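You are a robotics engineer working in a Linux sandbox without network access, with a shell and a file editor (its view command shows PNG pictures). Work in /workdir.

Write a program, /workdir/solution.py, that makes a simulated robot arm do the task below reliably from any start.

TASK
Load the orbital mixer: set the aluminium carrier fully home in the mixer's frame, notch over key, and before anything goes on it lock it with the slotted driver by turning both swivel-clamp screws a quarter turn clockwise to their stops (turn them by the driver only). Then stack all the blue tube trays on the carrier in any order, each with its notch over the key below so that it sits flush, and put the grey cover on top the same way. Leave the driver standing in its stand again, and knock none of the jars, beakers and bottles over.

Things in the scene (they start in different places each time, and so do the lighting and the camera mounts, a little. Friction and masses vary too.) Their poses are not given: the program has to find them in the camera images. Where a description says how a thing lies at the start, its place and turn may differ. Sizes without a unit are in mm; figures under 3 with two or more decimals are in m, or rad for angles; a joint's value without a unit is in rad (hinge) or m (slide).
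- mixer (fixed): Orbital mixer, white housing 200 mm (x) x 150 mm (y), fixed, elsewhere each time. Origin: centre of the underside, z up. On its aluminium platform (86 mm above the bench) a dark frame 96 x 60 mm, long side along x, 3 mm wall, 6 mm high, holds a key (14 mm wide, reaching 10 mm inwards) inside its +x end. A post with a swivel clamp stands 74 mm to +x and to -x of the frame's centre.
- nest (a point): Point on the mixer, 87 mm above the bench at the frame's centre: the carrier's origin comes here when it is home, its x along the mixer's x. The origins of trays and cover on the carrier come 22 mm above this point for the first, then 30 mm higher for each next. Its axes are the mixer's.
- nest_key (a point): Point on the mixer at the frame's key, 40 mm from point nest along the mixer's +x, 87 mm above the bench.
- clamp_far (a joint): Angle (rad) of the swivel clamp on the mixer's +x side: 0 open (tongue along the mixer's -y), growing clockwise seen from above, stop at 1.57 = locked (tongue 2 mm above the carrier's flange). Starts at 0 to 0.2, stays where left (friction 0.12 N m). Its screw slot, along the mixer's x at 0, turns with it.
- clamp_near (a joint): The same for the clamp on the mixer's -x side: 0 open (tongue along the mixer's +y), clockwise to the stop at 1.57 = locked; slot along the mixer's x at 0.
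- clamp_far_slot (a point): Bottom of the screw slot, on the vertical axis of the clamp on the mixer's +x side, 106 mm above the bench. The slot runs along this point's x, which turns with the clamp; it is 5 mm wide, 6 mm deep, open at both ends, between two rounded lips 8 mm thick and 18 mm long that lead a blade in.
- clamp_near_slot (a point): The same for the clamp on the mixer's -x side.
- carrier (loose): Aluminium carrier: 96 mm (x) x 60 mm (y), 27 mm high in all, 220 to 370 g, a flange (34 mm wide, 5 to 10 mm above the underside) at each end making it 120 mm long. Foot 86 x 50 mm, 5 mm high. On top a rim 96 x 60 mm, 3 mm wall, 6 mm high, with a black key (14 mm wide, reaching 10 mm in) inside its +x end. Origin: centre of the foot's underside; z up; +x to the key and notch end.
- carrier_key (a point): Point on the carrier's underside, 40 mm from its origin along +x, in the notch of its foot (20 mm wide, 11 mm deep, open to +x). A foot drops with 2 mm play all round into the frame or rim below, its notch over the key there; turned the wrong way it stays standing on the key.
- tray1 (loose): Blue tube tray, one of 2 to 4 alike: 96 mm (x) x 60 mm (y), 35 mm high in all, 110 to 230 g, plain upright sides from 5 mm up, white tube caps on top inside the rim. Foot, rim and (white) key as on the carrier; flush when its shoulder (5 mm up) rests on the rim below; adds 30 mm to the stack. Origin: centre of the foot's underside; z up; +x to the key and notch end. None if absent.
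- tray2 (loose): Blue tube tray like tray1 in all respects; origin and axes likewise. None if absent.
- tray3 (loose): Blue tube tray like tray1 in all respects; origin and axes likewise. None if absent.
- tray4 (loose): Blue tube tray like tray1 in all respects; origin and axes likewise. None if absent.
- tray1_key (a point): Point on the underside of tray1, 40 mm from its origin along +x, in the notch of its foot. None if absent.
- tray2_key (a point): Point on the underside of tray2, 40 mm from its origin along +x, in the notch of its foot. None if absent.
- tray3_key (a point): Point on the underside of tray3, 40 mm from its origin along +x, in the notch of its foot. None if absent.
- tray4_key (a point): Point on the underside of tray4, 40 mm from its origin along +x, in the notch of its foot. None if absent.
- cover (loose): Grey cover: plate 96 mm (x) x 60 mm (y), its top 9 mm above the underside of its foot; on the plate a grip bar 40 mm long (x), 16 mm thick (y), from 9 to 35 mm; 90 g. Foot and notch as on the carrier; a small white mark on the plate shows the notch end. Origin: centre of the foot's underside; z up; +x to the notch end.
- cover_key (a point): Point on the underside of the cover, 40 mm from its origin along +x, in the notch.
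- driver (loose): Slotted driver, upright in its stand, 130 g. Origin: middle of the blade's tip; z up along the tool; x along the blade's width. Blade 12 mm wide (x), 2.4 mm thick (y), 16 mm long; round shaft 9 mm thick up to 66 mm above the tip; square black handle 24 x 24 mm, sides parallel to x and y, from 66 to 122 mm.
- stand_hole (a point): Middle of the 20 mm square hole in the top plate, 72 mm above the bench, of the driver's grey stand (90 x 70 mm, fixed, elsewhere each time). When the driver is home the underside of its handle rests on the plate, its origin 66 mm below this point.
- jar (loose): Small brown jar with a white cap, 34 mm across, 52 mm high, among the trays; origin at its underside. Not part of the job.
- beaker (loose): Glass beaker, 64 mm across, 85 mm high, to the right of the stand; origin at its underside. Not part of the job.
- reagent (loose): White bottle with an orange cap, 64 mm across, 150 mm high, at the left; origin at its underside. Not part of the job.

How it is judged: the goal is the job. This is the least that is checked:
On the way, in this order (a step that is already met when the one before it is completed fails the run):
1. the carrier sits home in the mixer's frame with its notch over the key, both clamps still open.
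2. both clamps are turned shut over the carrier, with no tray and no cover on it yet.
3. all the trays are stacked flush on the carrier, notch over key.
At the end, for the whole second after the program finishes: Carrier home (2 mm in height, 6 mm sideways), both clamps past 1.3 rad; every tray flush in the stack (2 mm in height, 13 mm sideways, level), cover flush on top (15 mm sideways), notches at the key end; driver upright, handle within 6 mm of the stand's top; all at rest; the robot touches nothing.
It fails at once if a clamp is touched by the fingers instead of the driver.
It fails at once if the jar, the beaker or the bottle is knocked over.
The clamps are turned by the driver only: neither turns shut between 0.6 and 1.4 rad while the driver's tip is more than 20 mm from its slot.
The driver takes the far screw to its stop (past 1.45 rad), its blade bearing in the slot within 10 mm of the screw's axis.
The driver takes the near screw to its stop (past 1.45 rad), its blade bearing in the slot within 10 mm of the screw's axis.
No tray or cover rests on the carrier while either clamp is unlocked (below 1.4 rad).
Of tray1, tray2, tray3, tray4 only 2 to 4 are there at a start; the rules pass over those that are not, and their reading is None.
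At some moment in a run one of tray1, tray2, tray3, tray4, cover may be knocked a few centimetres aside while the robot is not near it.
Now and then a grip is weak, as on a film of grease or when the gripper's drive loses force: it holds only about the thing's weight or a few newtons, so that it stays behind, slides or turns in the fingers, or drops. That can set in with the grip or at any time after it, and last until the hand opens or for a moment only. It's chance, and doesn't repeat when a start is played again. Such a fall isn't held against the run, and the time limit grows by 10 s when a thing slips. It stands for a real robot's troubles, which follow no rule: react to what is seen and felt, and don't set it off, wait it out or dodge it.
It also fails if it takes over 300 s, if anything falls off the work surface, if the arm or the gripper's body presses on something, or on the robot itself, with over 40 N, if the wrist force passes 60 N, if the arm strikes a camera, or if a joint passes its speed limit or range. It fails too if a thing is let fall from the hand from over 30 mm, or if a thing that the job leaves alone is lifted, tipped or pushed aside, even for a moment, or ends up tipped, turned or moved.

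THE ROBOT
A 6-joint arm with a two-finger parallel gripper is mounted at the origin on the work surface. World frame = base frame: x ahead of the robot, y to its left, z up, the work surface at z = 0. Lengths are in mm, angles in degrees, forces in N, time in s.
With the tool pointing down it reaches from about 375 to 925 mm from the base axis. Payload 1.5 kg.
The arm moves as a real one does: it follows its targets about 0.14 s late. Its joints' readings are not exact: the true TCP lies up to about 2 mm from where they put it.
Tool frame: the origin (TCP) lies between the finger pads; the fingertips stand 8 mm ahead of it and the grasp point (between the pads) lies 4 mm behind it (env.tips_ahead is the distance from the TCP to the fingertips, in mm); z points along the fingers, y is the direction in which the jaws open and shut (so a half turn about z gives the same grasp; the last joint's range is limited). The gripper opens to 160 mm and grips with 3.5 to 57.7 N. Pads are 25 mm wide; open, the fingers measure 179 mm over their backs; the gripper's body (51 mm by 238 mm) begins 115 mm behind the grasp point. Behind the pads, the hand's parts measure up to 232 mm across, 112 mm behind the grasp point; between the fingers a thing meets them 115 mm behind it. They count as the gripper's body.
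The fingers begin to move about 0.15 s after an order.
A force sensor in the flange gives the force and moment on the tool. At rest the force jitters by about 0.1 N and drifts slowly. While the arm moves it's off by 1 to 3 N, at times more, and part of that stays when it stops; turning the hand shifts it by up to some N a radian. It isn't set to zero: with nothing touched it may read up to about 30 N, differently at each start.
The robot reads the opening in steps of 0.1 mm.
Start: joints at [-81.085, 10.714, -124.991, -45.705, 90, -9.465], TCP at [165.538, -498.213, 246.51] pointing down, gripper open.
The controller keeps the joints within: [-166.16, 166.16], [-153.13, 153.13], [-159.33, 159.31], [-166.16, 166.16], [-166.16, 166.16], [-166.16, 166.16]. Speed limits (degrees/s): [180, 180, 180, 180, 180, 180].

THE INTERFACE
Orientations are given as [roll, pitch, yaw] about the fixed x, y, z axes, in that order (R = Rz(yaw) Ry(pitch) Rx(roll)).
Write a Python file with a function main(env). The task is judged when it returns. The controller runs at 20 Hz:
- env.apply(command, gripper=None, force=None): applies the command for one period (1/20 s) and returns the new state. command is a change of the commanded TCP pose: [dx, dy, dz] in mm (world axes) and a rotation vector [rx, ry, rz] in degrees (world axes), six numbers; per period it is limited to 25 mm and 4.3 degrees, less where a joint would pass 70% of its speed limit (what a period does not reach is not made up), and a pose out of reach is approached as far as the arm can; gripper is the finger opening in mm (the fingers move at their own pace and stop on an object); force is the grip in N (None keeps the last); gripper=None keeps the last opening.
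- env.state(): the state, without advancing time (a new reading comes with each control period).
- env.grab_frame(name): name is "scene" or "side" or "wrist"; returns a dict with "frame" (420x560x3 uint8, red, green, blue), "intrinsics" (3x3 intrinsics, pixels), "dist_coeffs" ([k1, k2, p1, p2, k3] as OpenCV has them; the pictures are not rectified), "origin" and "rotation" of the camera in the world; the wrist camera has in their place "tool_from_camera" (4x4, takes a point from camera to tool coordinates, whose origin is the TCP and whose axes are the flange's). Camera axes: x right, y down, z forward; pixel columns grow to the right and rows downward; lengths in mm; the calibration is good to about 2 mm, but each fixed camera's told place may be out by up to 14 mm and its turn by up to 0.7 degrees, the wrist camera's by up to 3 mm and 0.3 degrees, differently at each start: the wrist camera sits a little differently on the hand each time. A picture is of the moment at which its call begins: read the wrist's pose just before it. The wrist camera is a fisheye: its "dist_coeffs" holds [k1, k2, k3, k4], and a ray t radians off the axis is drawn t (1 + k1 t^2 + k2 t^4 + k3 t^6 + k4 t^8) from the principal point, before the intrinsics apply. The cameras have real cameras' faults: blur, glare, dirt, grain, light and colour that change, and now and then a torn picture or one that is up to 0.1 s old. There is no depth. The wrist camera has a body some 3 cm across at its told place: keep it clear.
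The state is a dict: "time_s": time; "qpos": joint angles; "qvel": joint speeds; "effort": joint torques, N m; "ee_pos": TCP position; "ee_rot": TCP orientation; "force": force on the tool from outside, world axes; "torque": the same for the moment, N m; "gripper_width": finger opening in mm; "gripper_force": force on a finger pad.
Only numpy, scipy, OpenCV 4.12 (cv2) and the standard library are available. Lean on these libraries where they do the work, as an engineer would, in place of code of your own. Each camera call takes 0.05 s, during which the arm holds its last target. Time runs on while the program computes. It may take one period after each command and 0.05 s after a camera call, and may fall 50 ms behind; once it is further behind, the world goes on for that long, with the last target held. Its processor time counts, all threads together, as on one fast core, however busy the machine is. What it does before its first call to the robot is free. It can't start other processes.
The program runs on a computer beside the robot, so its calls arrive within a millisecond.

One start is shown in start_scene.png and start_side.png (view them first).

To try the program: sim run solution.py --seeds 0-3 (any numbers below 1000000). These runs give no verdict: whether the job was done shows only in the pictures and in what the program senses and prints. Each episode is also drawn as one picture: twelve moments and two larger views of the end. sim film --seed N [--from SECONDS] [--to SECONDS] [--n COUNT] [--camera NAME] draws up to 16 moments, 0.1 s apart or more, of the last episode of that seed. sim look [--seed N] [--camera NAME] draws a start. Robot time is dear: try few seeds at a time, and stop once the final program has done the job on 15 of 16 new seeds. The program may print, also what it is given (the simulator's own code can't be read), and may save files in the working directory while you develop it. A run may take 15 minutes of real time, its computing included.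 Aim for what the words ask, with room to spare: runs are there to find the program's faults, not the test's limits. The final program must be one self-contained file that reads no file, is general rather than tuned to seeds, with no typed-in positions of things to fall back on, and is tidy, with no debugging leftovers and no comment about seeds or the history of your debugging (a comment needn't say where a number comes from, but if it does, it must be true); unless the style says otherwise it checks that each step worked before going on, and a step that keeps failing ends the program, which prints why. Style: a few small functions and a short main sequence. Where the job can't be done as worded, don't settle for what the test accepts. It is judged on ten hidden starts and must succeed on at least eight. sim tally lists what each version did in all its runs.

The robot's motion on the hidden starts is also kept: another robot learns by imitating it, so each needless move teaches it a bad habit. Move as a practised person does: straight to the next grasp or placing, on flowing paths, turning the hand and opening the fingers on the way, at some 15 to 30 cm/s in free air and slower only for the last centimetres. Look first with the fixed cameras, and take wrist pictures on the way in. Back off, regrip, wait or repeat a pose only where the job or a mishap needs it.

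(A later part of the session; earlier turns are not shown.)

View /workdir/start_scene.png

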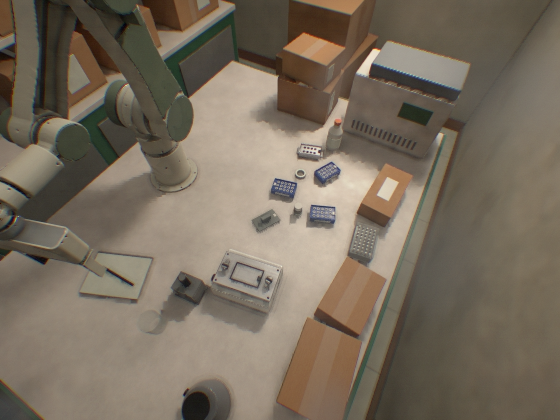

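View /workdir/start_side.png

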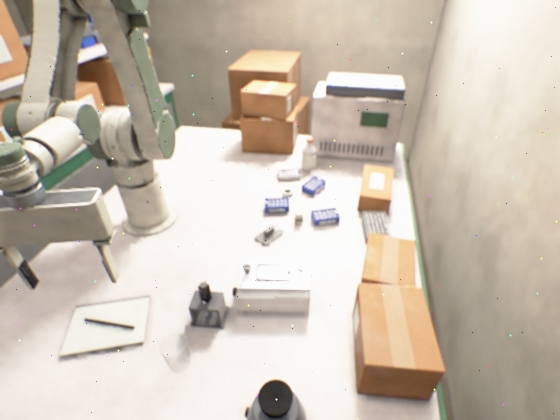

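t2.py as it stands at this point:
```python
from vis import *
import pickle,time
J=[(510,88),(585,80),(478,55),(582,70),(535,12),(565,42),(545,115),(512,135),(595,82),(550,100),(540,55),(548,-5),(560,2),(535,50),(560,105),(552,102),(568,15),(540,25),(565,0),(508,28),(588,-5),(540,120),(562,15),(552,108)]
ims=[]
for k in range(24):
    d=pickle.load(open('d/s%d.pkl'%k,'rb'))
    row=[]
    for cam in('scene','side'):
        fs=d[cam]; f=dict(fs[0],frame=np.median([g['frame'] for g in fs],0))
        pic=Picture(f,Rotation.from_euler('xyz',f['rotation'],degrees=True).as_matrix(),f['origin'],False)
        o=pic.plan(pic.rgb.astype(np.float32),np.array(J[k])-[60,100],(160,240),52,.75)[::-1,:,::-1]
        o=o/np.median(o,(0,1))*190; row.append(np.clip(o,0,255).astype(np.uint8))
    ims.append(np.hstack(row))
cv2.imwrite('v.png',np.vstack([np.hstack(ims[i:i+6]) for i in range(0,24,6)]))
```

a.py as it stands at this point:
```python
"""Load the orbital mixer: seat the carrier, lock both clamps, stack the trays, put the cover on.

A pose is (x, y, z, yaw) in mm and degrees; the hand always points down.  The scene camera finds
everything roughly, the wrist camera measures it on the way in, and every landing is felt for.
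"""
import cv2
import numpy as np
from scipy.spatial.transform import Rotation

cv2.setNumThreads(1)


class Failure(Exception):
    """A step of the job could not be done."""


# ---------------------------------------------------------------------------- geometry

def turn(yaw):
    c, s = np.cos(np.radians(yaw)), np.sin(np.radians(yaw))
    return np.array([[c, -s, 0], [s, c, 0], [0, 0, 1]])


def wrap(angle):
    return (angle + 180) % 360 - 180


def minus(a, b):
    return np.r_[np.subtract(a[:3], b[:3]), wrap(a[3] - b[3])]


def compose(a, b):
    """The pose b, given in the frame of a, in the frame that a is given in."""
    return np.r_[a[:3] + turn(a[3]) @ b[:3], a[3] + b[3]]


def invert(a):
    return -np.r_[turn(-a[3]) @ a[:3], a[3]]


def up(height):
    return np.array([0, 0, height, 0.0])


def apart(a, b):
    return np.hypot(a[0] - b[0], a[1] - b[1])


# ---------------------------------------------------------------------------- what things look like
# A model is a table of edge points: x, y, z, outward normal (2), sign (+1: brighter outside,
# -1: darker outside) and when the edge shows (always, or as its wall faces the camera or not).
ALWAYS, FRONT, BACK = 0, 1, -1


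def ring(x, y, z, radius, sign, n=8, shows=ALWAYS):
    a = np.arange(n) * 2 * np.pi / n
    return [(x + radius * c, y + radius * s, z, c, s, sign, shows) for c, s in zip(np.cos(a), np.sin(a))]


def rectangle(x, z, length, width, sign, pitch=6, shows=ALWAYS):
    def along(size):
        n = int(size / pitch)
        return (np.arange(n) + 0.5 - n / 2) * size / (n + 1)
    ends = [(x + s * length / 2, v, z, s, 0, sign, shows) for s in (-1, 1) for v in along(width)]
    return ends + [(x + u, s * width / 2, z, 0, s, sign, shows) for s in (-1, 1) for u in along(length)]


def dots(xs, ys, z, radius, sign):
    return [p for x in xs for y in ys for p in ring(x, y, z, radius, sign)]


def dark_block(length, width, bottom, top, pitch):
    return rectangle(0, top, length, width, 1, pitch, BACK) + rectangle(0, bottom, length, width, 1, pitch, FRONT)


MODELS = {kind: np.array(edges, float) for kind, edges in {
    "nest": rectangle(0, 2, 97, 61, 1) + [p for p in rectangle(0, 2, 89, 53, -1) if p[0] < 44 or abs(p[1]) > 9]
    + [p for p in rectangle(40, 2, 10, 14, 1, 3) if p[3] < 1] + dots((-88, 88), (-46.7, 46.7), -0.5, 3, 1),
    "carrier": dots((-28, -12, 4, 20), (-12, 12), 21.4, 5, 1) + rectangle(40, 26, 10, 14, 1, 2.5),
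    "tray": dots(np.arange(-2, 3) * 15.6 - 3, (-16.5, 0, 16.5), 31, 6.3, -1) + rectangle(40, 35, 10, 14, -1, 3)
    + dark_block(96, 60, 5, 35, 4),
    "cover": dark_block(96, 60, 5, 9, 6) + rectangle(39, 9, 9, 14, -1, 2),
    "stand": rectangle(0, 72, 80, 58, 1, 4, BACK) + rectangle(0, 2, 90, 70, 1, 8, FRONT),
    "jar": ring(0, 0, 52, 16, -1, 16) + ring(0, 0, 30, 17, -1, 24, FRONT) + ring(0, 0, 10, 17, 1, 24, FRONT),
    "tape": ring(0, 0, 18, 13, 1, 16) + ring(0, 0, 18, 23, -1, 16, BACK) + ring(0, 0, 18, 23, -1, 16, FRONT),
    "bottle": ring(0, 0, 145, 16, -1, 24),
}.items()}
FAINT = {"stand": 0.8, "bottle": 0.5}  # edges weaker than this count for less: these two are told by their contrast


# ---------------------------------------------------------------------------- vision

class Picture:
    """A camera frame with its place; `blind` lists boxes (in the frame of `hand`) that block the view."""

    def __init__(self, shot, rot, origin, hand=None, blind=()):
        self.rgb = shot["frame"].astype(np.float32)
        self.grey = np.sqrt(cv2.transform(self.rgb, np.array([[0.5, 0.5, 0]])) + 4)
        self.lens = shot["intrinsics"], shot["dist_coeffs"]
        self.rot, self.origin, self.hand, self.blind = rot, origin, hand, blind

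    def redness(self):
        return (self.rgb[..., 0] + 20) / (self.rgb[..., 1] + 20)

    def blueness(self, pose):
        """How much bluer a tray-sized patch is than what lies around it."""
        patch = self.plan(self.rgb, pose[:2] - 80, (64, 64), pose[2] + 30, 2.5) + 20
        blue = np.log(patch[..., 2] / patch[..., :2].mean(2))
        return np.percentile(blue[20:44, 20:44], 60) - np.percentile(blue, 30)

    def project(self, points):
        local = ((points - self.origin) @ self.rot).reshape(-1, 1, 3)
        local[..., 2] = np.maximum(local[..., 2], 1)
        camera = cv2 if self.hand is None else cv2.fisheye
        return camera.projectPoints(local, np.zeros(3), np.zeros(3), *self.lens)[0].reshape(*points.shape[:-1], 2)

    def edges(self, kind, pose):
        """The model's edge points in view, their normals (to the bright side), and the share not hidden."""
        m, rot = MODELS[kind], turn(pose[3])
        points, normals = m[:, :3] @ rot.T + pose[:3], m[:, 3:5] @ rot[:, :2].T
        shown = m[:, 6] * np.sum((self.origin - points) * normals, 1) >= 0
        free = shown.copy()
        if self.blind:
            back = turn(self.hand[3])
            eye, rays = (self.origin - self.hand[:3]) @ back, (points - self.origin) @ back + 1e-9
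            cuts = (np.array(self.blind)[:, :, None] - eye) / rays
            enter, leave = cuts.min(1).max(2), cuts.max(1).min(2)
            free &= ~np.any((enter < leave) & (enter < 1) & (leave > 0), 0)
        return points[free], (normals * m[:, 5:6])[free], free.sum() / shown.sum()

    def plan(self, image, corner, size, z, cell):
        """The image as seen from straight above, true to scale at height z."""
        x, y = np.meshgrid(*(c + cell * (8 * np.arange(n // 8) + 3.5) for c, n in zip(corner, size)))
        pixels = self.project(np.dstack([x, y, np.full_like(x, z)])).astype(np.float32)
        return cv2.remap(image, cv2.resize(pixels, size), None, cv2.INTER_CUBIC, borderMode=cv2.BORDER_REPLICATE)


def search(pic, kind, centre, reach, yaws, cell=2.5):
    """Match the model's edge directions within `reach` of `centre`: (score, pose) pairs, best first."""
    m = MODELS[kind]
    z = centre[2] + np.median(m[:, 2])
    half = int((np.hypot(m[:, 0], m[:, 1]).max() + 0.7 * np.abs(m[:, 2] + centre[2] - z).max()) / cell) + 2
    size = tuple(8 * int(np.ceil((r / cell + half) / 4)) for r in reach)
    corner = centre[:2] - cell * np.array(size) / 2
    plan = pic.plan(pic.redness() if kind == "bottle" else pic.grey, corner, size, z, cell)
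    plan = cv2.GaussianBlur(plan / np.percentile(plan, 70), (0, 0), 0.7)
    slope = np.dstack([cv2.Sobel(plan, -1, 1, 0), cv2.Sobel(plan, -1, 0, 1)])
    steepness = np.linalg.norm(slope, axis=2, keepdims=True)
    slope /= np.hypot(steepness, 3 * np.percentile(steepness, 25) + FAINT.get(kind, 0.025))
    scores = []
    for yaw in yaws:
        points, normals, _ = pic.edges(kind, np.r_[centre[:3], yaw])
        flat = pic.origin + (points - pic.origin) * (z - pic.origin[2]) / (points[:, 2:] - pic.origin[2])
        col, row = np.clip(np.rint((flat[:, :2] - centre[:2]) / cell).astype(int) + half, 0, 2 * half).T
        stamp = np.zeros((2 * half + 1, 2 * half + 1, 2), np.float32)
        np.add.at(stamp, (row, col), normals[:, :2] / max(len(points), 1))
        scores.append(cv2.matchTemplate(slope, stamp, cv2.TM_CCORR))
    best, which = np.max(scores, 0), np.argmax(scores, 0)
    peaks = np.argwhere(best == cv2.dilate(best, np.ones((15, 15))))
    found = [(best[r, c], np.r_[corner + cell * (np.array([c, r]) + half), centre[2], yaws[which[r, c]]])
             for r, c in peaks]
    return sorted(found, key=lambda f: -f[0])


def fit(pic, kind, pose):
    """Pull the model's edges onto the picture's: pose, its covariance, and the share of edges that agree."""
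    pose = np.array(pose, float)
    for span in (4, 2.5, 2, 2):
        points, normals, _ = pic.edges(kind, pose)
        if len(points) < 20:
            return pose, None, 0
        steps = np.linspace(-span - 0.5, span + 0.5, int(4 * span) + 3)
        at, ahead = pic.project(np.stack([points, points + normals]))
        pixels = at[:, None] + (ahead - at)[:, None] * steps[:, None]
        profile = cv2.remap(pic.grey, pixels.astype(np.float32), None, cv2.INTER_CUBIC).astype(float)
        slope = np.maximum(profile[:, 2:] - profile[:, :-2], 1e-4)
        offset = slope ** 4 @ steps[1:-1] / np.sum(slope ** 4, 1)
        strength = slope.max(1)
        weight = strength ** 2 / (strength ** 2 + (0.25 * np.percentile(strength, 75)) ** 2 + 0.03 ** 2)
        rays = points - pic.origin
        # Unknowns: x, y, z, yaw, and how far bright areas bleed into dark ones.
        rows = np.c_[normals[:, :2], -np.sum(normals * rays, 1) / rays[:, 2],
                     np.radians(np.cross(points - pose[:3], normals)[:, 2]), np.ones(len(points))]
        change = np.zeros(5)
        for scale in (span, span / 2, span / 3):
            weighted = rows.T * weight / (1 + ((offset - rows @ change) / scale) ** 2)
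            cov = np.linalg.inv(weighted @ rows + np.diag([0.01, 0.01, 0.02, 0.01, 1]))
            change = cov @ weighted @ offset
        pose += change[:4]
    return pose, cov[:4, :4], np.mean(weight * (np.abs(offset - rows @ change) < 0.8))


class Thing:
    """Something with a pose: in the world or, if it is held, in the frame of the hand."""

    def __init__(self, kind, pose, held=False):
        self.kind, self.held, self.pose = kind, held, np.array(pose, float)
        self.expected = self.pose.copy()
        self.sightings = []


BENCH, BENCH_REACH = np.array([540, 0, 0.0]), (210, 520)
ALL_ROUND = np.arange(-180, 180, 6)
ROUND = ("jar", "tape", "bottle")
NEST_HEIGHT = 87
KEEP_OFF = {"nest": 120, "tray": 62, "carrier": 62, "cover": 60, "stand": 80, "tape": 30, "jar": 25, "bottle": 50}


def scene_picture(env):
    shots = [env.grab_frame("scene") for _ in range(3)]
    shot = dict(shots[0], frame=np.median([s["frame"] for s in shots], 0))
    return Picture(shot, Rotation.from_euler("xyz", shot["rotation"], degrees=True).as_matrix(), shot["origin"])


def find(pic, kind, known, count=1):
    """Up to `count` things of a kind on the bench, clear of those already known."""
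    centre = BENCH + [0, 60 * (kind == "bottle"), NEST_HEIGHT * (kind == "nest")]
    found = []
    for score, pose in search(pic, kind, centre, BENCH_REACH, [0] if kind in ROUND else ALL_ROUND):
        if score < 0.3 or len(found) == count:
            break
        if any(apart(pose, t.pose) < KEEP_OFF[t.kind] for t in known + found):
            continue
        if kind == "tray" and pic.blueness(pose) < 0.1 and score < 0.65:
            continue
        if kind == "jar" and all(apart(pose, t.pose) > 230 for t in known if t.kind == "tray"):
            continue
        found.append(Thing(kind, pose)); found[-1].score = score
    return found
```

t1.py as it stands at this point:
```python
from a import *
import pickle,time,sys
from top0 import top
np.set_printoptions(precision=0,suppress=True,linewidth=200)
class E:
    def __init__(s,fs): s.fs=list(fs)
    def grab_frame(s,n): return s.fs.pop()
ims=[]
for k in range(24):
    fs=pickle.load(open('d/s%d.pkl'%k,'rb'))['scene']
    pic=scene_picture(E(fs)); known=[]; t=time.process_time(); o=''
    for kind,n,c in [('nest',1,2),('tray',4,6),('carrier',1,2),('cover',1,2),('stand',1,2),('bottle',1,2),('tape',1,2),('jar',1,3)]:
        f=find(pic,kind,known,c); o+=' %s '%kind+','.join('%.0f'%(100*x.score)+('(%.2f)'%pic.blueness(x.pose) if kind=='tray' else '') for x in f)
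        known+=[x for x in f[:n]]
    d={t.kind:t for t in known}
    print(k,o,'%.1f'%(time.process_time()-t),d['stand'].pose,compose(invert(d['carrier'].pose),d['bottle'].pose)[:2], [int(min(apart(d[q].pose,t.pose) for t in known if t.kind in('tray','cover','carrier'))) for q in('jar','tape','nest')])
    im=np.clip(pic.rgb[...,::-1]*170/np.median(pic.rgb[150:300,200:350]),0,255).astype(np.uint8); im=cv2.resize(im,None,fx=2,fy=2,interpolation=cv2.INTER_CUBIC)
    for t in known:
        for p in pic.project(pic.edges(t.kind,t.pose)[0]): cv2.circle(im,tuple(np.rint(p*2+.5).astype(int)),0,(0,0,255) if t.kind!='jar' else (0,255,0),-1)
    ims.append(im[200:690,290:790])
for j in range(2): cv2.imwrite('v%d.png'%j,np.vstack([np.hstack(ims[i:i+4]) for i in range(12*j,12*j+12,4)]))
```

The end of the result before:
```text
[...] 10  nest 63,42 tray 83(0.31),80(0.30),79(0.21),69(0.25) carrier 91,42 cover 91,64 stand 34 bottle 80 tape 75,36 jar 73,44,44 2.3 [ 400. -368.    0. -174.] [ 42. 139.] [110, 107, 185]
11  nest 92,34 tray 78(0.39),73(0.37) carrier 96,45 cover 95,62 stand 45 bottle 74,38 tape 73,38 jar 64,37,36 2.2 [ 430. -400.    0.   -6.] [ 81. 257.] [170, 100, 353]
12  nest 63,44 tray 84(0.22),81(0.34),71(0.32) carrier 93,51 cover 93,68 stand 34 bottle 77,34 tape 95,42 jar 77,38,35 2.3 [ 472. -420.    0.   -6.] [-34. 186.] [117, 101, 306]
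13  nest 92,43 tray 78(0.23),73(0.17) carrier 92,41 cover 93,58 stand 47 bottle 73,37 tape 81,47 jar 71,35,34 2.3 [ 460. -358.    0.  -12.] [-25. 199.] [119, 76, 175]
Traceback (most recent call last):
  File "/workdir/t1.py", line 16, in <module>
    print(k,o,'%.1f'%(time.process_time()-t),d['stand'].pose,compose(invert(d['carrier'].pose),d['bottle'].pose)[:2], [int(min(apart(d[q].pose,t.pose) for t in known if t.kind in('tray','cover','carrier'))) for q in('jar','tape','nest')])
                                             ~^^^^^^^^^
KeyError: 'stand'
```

```bash
cd /workdir; cat > t2.py <<'E'
from a import *
import pickle,time
np.set_printoptions(precision=0,suppress=True,linewidth=200)
class E:
    def __init__(s,fs): s.fs=list(fs)
    def grab_frame(s,n): return s.fs.pop()
ims=[]
for k in range(24):
    d=pickle.load(open('d/s%d.pkl'%k,'rb'))
    pic=scene_picture(E(d['scene'])); side=scene_picture(E(d['side']))
    print(k,[ '%.2f(%.2f %.2f)'%(s,pic.blueness(p),side.blueness(p)) for s,p in search(pic,'tray',BENCH,BENCH_REACH,ALL_ROUND)[:7]])
    sc,p=search(pic,'stand',np.array([440,-400,0.]),(90,70),np.arange(-30,30,3))[0]
    o=pic.plan(pic.rgb,p[:2]-80,(320,320),72,.5)[...,::-1]; o=np.clip(o/np.percentile(o,70,axis=(0,1))*250,0,255).astype(np.uint8).copy()
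    P=pic.edges('stand',p)[0]; P=pic.origin+(P-pic.origin)*(72-pic.origin[2])/(P[:,2:]-pic.origin[2])
    for q in P: cv2.circle(o,tuple(np.rint((q[:2]-p[:2]+80)*2).astype(int)),1,(0,0,255),-1)
    ims.append(o[::-1])
cv2.imwrite('v.png',np.vstack([np.hstack(ims[i:i+6]) for i in range(0,24,6)]))
E
python3 t2.py
```

View /workdir/v.png

```text
0 ['0.73(0.25 0.18)', '0.69(0.24 0.18)', '0.67(0.14 0.14)', '0.67(0.24 0.17)', '0.42(0.04 0.02)', '0.38(0.04 -0.00)', '0.37(0.04 0.01)']
1 ['0.85(0.25 0.19)', '0.78(0.25 0.19)', '0.73(0.31 0.15)', '0.51(0.04 0.01)', '0.42(0.01 0.01)', '0.39(0.02 0.01)', '0.36(0.05 0.03)']
2 ['0.82(0.20 0.18)', '0.81(0.13 0.15)', '0.78(0.15 0.16)', '0.49(0.03 0.02)', '0.46(0.04 0.02)', '0.40(0.03 0.02)', '0.39(0.06 0.02)']
3 ['0.86(0.28 0.20)', '0.77(0.32 0.19)', '0.74(0.27 0.18)', '0.46(-0.04 0.01)', '0.45(0.04 0.02)', '0.42(0.01 0.03)', '0.42(0.02 0.03)']
4 ['0.89(0.32 0.20)', '0.76(0.33 0.17)', '0.72(0.32 0.17)', '0.70(0.29 0.13)', '0.45(0.03 0.05)', '0.42(0.03 0.05)', '0.41(0.01 -0.02)']
5 ['0.83(0.26 0.11)', '0.80(0.28 0.18)', '0.72(0.21 0.16)', '0.67(0.23 0.19)', '0.57(0.02 0.03)', '0.43(0.04 0.06)', '0.43(0.15 0.01)']
6 ['0.87(0.26 0.16)', '0.77(0.31 0.16)', '0.73(0.29 0.16)', '0.72(0.30 0.18)', '0.44(0.03 0.03)', '0.43(0.05 0.01)', '0.43(0.03 -0.00)']
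7 ['0.89(0.29 0.18)', '0.84(0.34 0.19)', '0.78(0.31 0.18)', '0.74(0.34 0.15)', '0.47(0.03 0.03)', '0.44(0.05 0.00)', '0.40(0.09 0.02)']
8 ['0.85(0.27 0.18)', '0.78(0.30 0.17)', '0.78(0.31 0.20)', '0.69(0.31 0.19)', '0.46(0.04 0.01)', '0.44(0.04 0.03)', '0.43(0.03 0.02)']
9 ['0.69(0.20 0.15)', '0.68(0.11 0.14)', '0.46(0.17 0.03)', '0.40(0.04 0.04)', '0.40(0.02 0.01)', '0.38(0.02 0.00)', '0.36(0.04 0.02)']
10 ['0.83(0.31 0.19)', '0.80(0.30 0.22)', '0.79(0.21 0.17)', '0.69(0.25 0.17)', '0.49(0.03 0.02)', '0.44(0.06 0.00)', '0.44(0.07 0.04)']
11 ['0.78(0.39 0.28)', '0.73(0.37 0.27)', '0.50(0.01 0.01)', '0.43(0.07 -0.00)', '0.42(0.04 0.01)', '0.40(0.04 0.01)', '0.39(0.09 0.02)']
12 ['0.84(0.22 0.28)', '0.81(0.34 0.31)', '0.71(0.32 0.27)', '0.50(0.03 0.01)', '0.47(0.01 0.03)', '0.41(0.06 0.04)', '0.38(0.02 0.02)']
13 ['0.78(0.23 0.15)', '0.73(0.17 0.11)', '0.52(0.05 0.01)', '0.52(0.03 0.00)', '0.44(0.05 0.01)', '0.43(-0.01 -0.02)', '0.38(0.04 0.01)']
14 ['0.85(0.32 0.18)', '0.85(0.33 0.17)', '0.75(0.31 0.14)', '0.71(0.34 0.16)', '0.47(0.01 0.02)', '0.36(0.06 0.03)', '0.33(0.06 0.03)']
15 ['0.91(0.37 0.21)', '0.83(0.33 0.20)', '0.73(0.37 0.10)', '0.50(0.01 0.01)', '0.44(0.02 0.01)', '0.40(0.01 0.01)', '0.35(0.01 0.01)']
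16 ['0.88(0.29 0.24)', '0.74(0.31 0.21)', '0.71(0.26 0.22)', '0.51(0.03 0.01)', '0.45(0.06 0.02)', '0.37(0.05 0.03)', '0.37(0.03 0.02)']
17 ['0.76(0.20 0.05)', '0.68(0.22 0.09)', '0.53(0.07 0.06)', '0.47(0.02 0.02)', '0.45(0.03 0.01)', '0.45(0.11 0.03)', '0.42(0.01 -0.03)']
18 ['0.90(0.45 0.28)', '0.86(0.35 0.22)', '0.75(0.40 0.30)', '0.69(0.37 0.30)', '0.46(0.02 0.02)', '0.40(0.03 0.03)', '0.39(0.08 0.08)']
19 ['0.87(0.34 0.19)', '0.78(0.33 0.19)', '0.75(0.27 0.17)', '0.48(0.03 0.03)', '0.40(0.09 0.04)', '0.40(0.09 0.04)', '0.38(0.04 0.05)']
20 ['0.85(0.33 0.25)', '0.74(0.41 0.26)', '0.48(0.02 0.01)', '0.44(0.06 0.02)', '0.41(0.05 0.02)', '0.37(0.03 0.02)', '0.36(0.03 0.03)']
21 ['0.85(0.16 0.20)', '0.76(0.18 0.19)', '0.48(0.01 0.02)', '0.43(0.06 -0.00)', '0.41(0.07 0.03)', '0.41(0.02 0.03)', '0.39(0.09 -0.01)']
22 ['0.77(0.26 0.27)', '0.76(0.23 0.28)', '0.70(0.24 0.28)', '0.66(0.20 0.27)', '0.45(-0.00 0.05)', '0.44(-0.00 -0.00)', '0.44(-0.01 -0.00)']
23 ['0.89(0.34 0.23)', '0.81(0.34 0.25)', '0.79(0.38 0.26)', '0.69(0.32 0.22)', '0.54(0.07 0.04)', '0.46(0.03 0.02)', '0.41(0.06 0.03)']
```

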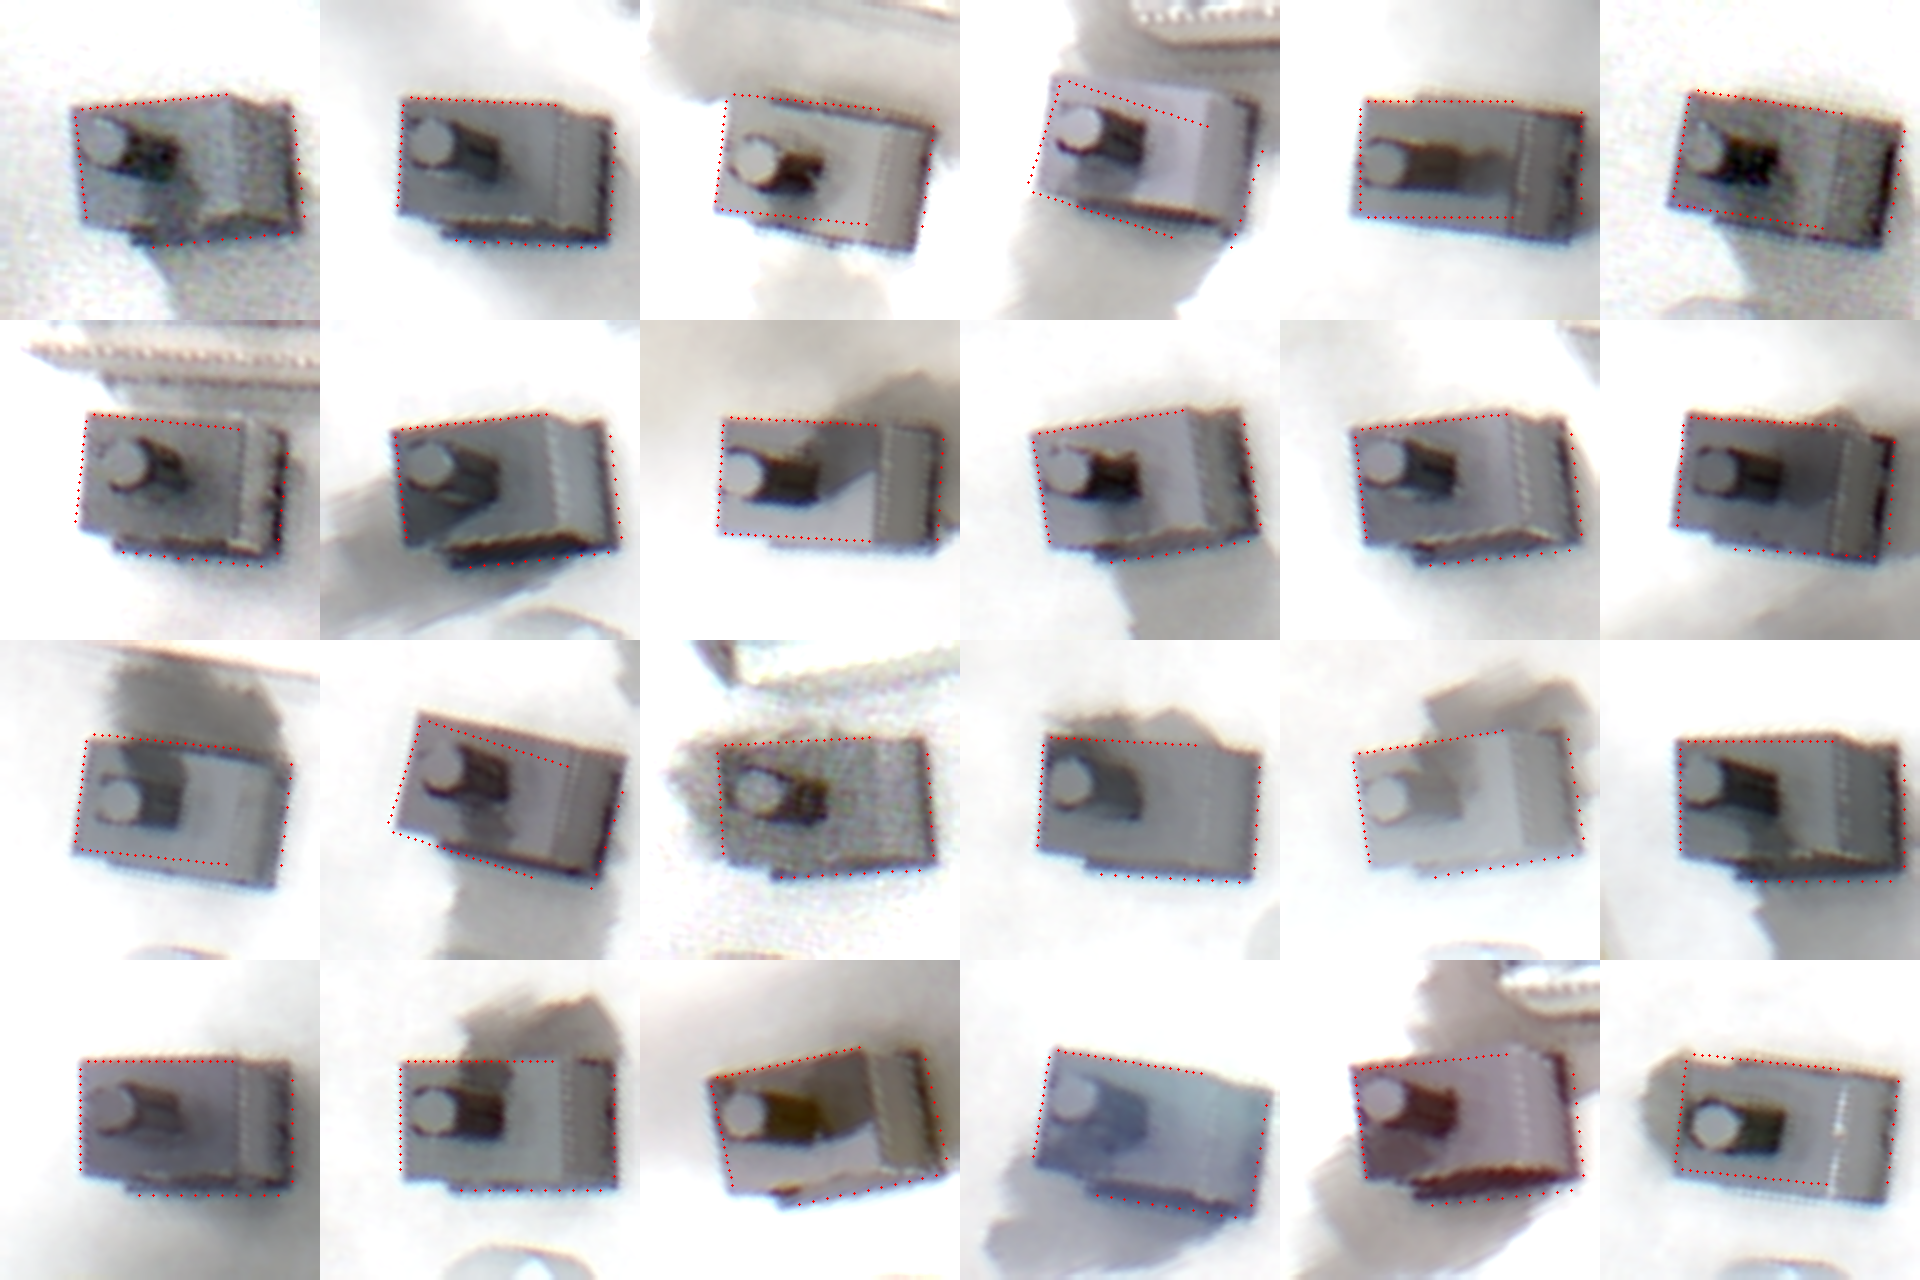

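```bash
cd /workdir; python3 - <<'E'
s=open('a.py').read()
s=s.replace('''# -1: darker outside) and when the edge shows (always, or as its wall faces the camera or not).''','''# -1: darker outside), when the edge shows (always, or as its wall faces the camera or not),
# and the slope of that wall.''')
s=s.replace("c, s, sign, shows) for c, s in zip","c, s, sign, shows, 0) for c, s in zip")
s=s.replace("pitch=6, shows=ALWAYS):","pitch=6, shows=ALWAYS, flare=0):").replace("sign, shows) for s in","sign, shows, flare) for s in")
s=s.replace('''rectangle(0, 72, 80, 58, 1, 4, BACK) + rectangle(0, 2, 90, 70, 1, 8, FRONT),''','''rectangle(0, 72, 80, 60, 1, 4, BACK, 0.08) + rectangle(0, 3, 90, 70, 1, 6, FRONT, 0.08)
    + ring(0, 0, 129, 12, -1, 12),''')
s=s.replace('''        shown = m[:, 6] * np.sum((self.origin - points) * normals, 1) >= 0
''','''        shown = m[:, 6] * np.sum((self.origin - points) * np.c_[normals[:, :2], m[:, 7]], 1) >= 0
''')
s=s.replace('np.percentile(blue[20:44, 20:44], 60) - np.percentile(blue, 30)','np.percentile(blue[14:50, 14:50], 90) - np.percentile(blue, 30)')
s=s.replace('"stand": 0.8','"stand": 0.3').replace('"stand": 80','"stand": 120').replace("< KEEP_OFF[t.kind]","< max(KEEP_OFF[kind], KEEP_OFF[t.kind])")
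s=s.replace('pic.blueness(pose) < 0.1 and score < 0.65','(score < 0.42 or pic.blueness(pose) < 0.1)')
s=s.replace('''        if kind == "jar" and''','''        if kind == "carrier" and pic.blueness(pose) > 0.25 and score < 0.8:
            continue
        if kind == "jar" and''')
open('a.py','w').write(s)
s=open('t1.py').read()
s=s.replace("('tray',4,6),('carrier',1,2)","('carrier',1,2),('tray',4,6)").replace("if kind=='tray'","if kind in('tray','carrier')")
open('t1.py','w').write(s)
E
python3 t1.py
```

```text
0  nest 63,45 carrier 84(0.16),49(0.20) tray 73(0.41),69(0.42),67(0.30),67(0.43) cover 77,62 stand 42 bottle 49 tape 84,41 jar 69,40,34 2.2 [ 372. -368.    0. -174.] [-80. 137.] [79, 111, 205]
1  nest 82,39 carrier 93(0.10),44(0.13) tray 85(0.42),78(0.42),73(0.51) cover 82,62 stand 51,35 bottle 74,32 tape 62,36 jar 57,51,48 2.2 [ 448. -362.    0. -180.] [  2. 151.] [127, 98, 196]
2  nest 91,41 carrier 92(0.10),70(0.23) tray 82(0.31),81(0.26),78(0.24) cover 91,54 stand 40 bottle 71,41 tape 72,42 jar 62,60,46 2.2 [ 480. -388.    0.  -12.] [103. 116.] [86, 99, 222]
3  nest 58,36 carrier 91(0.06),48(0.02) tray 86(0.42),77(0.49),74(0.43) cover 82,62 stand 47 bottle 72,39 tape 96,40 jar 54,50,43 2.1 [ 465. -348.    0.   -6.] [ 44. 111.] [91, 95, 238]
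4  nest 89,39 carrier 90(0.11),46(0.03) tray 89(0.57),76(0.55),72(0.54),70(0.50) cover 95,61 stand 36 bottle 77,35 tape 79,36 jar 74,43,41 2.0 [ 380. -435.    0. -180.] [  6. 140.] [79, 110, 256]
5  nest 92,47 carrier 94(0.24),43(0.05) tray 83(0.45),80(0.47),72(0.48),67(0.44) cover 76,60 stand 47,35 bottle 67,37 tape 59,41 jar 65,45,41 2.1 [ 402. -422.    0.  -12.] [160.  56.] [100, 105, 231]
6  nest 62,37 carrier 92(0.12),48(0.11) tray 87(0.47),77(0.53),73(0.52),72(0.54),43(0.14) cover 94,68 stand 48 bottle 74,43 tape 67,45 jar 64,42,36 2.1 [ 502. -370.    0. -180.] [167.  83.] [95, 105, 186]
7  nest 77,44 carrier 92(0.15),48(0.14) tray 89(0.46),84(0.51),78(0.52),74(0.56) cover 93,63 stand 45,33 bottle 69,34 tape 73,35 jar 60,44,37 2.0 [ 402. -380.    0. -174.] [-53. 138.] [89, 128, 202]
8  nest 75,37 carrier 92(0.10),42(0.04) tray 85(0.52),78(0.54),78(0.57),69(0.56) cover 94,59 stand 37,34 bottle 72,36 tape 78,39 jar 69,50,49 2.1 [ 422. -438.    0. -180.] [-110.  245.] [101, 86, 238]
9  nest 76,49 carrier 87(0.23),58(0.24) tray 69(0.41),68(0.32) cover 96,59 stand 37 bottle 62,37 tape 78,34 jar 68,52,31 2.1 [ 430. -410.    0. -168.] [107. 141.] [136, 97, 391]
10  nest 63,42 carrier 91(0.13),42(0.05) tray 83(0.47),80(0.52),79(0.38),69(0.42) cover 91,64 stand 42,34 bottle 80 tape 75,36 jar 73,44,44 2.2 [ 400. -370.    0. -174.] [ 42. 139.] [110, 107, 185]
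11  nest 92,34 carrier 96(0.11),45(0.01) tray 78(0.66),73(0.60) cover 95,62 stand 47 bottle 74,38 tape 73,38 jar 64,37,36 2.1 [ 432. -400.    0.   -6.] [ 81. 257.] [170, 100, 353]
12  nest 63,44 carrier 93(0.07),51(0.05) tray 84(0.34),81(0.60),71(0.57) cover 93,68 stand 41,32 bottle 77,34 tape 95,41 jar 77,38,35 2.2 [ 472. -420.    0.   -6.] [-34. 186.] [117, 101, 306]
13  nest 92,43 carrier 92(0.10),41(0.07) tray 78(0.39),73(0.31) cover 93,58 stand 53,31 bottle 73,37 tape 81,47 jar 71,35,34 2.2 [ 460. -358.    0.  -12.] [-25. 199.] [119, 76, 175]
14  nest 84,40 carrier 92(0.12),43(0.05) tray 85(0.54),85(0.60),75(0.58),71(0.61) cover 93,58 stand 42 bottle 61,36 tape 81,40 jar 71,36,35 2.2 [ 468. -385.    0. -180.] [-153.  175.] [84, 115, 286]
15  nest 85,34 carrier 92(0.11),48(0.07) tray 91(0.61),83(0.61),73(0.64) cover 96,57 stand 38 bottle 82,35 tape 90,37 jar 72,39,36 2.2 [ 408. -390.    0.   -6.] [105. 140.] [91, 108, 220]
16  nest 79,35 carrier 92(0.10),51(0.02) tray 88(0.47),74(0.49),71(0.47) cover 95,55 stand 37 bottle 73,33 tape 96,41 jar 78,47,44 2.1 [ 445. -428.    0. -162.] [200.  81.] [123, 147, 215]
17  nest 70,60 carrier 89(0.14),47(0.07) tray 76(0.35),68(0.41),53(0.27) cover 91,61 stand 47 bottle 72,31 tape 55,45 jar 57,36,33 2.1 [ 362. -365.    0. -180.] [  72. -159.] [113, 85, 293]
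18  nest 87,37 carrier 85(0.12),47(0.12) tray 90(0.72),86(0.58),75(0.65),69(0.67) cover 95,59 stand 49 bottle 75,36 tape 84,46 jar 51,39,35 2.1 [ 455. -395.    0. -180.] [-38. 145.] [97, 124, 183]
19  nest 95,36 carrier 95(0.14),41(0.15) tray 87(0.57),78(0.57),75(0.54) cover 93,57 stand 48 bottle 73,35 tape 97,34 jar 75,50,47 2.2 [ 465. -395.    0.  -90.] [102. 118.] [113, 142, 205]
20  nest 77 carrier 94(0.11),47(0.05) tray 85(0.54),74(0.64) cover 95,58 stand 41,33 bottle 74,37 tape 61,37 jar 66,41,37 2.1 [ 392. -445.    0. -168.] [ 46. 231.] [115, 104, 211]
21  nest 89,32 carrier 84(0.09),65(0.19) tray 85(0.19),76(0.21) cover 93,60 stand 43,30 bottle 58 tape 70,33 jar 44,40,36 2.1 [ 372. -338.    0.   -6.] [ 35. 240.] [66, 110, 215]
22  nest 83,36 carrier 92(0.12),50(0.03) tray 77(0.40),76(0.33),70(0.35),66(0.32) cover 93,59 stand 41,30 bottle 71,39 tape 87,38 jar 54,44,42 2.1 [ 382. -365.    0.  -84.] [145. 130.] [104, 88, 224]
23  nest 89,41 carrier 96(0.12),50(0.06) tray 89(0.62),81(0.59),79(0.65),69(0.55) cover 96,63 stand 34,32 bottle 69,31 tape 96,39 jar 83,44,41 2.1 [ 445. -458.    0.  -96.] [-55. 154.] [100, 105, 235]
```

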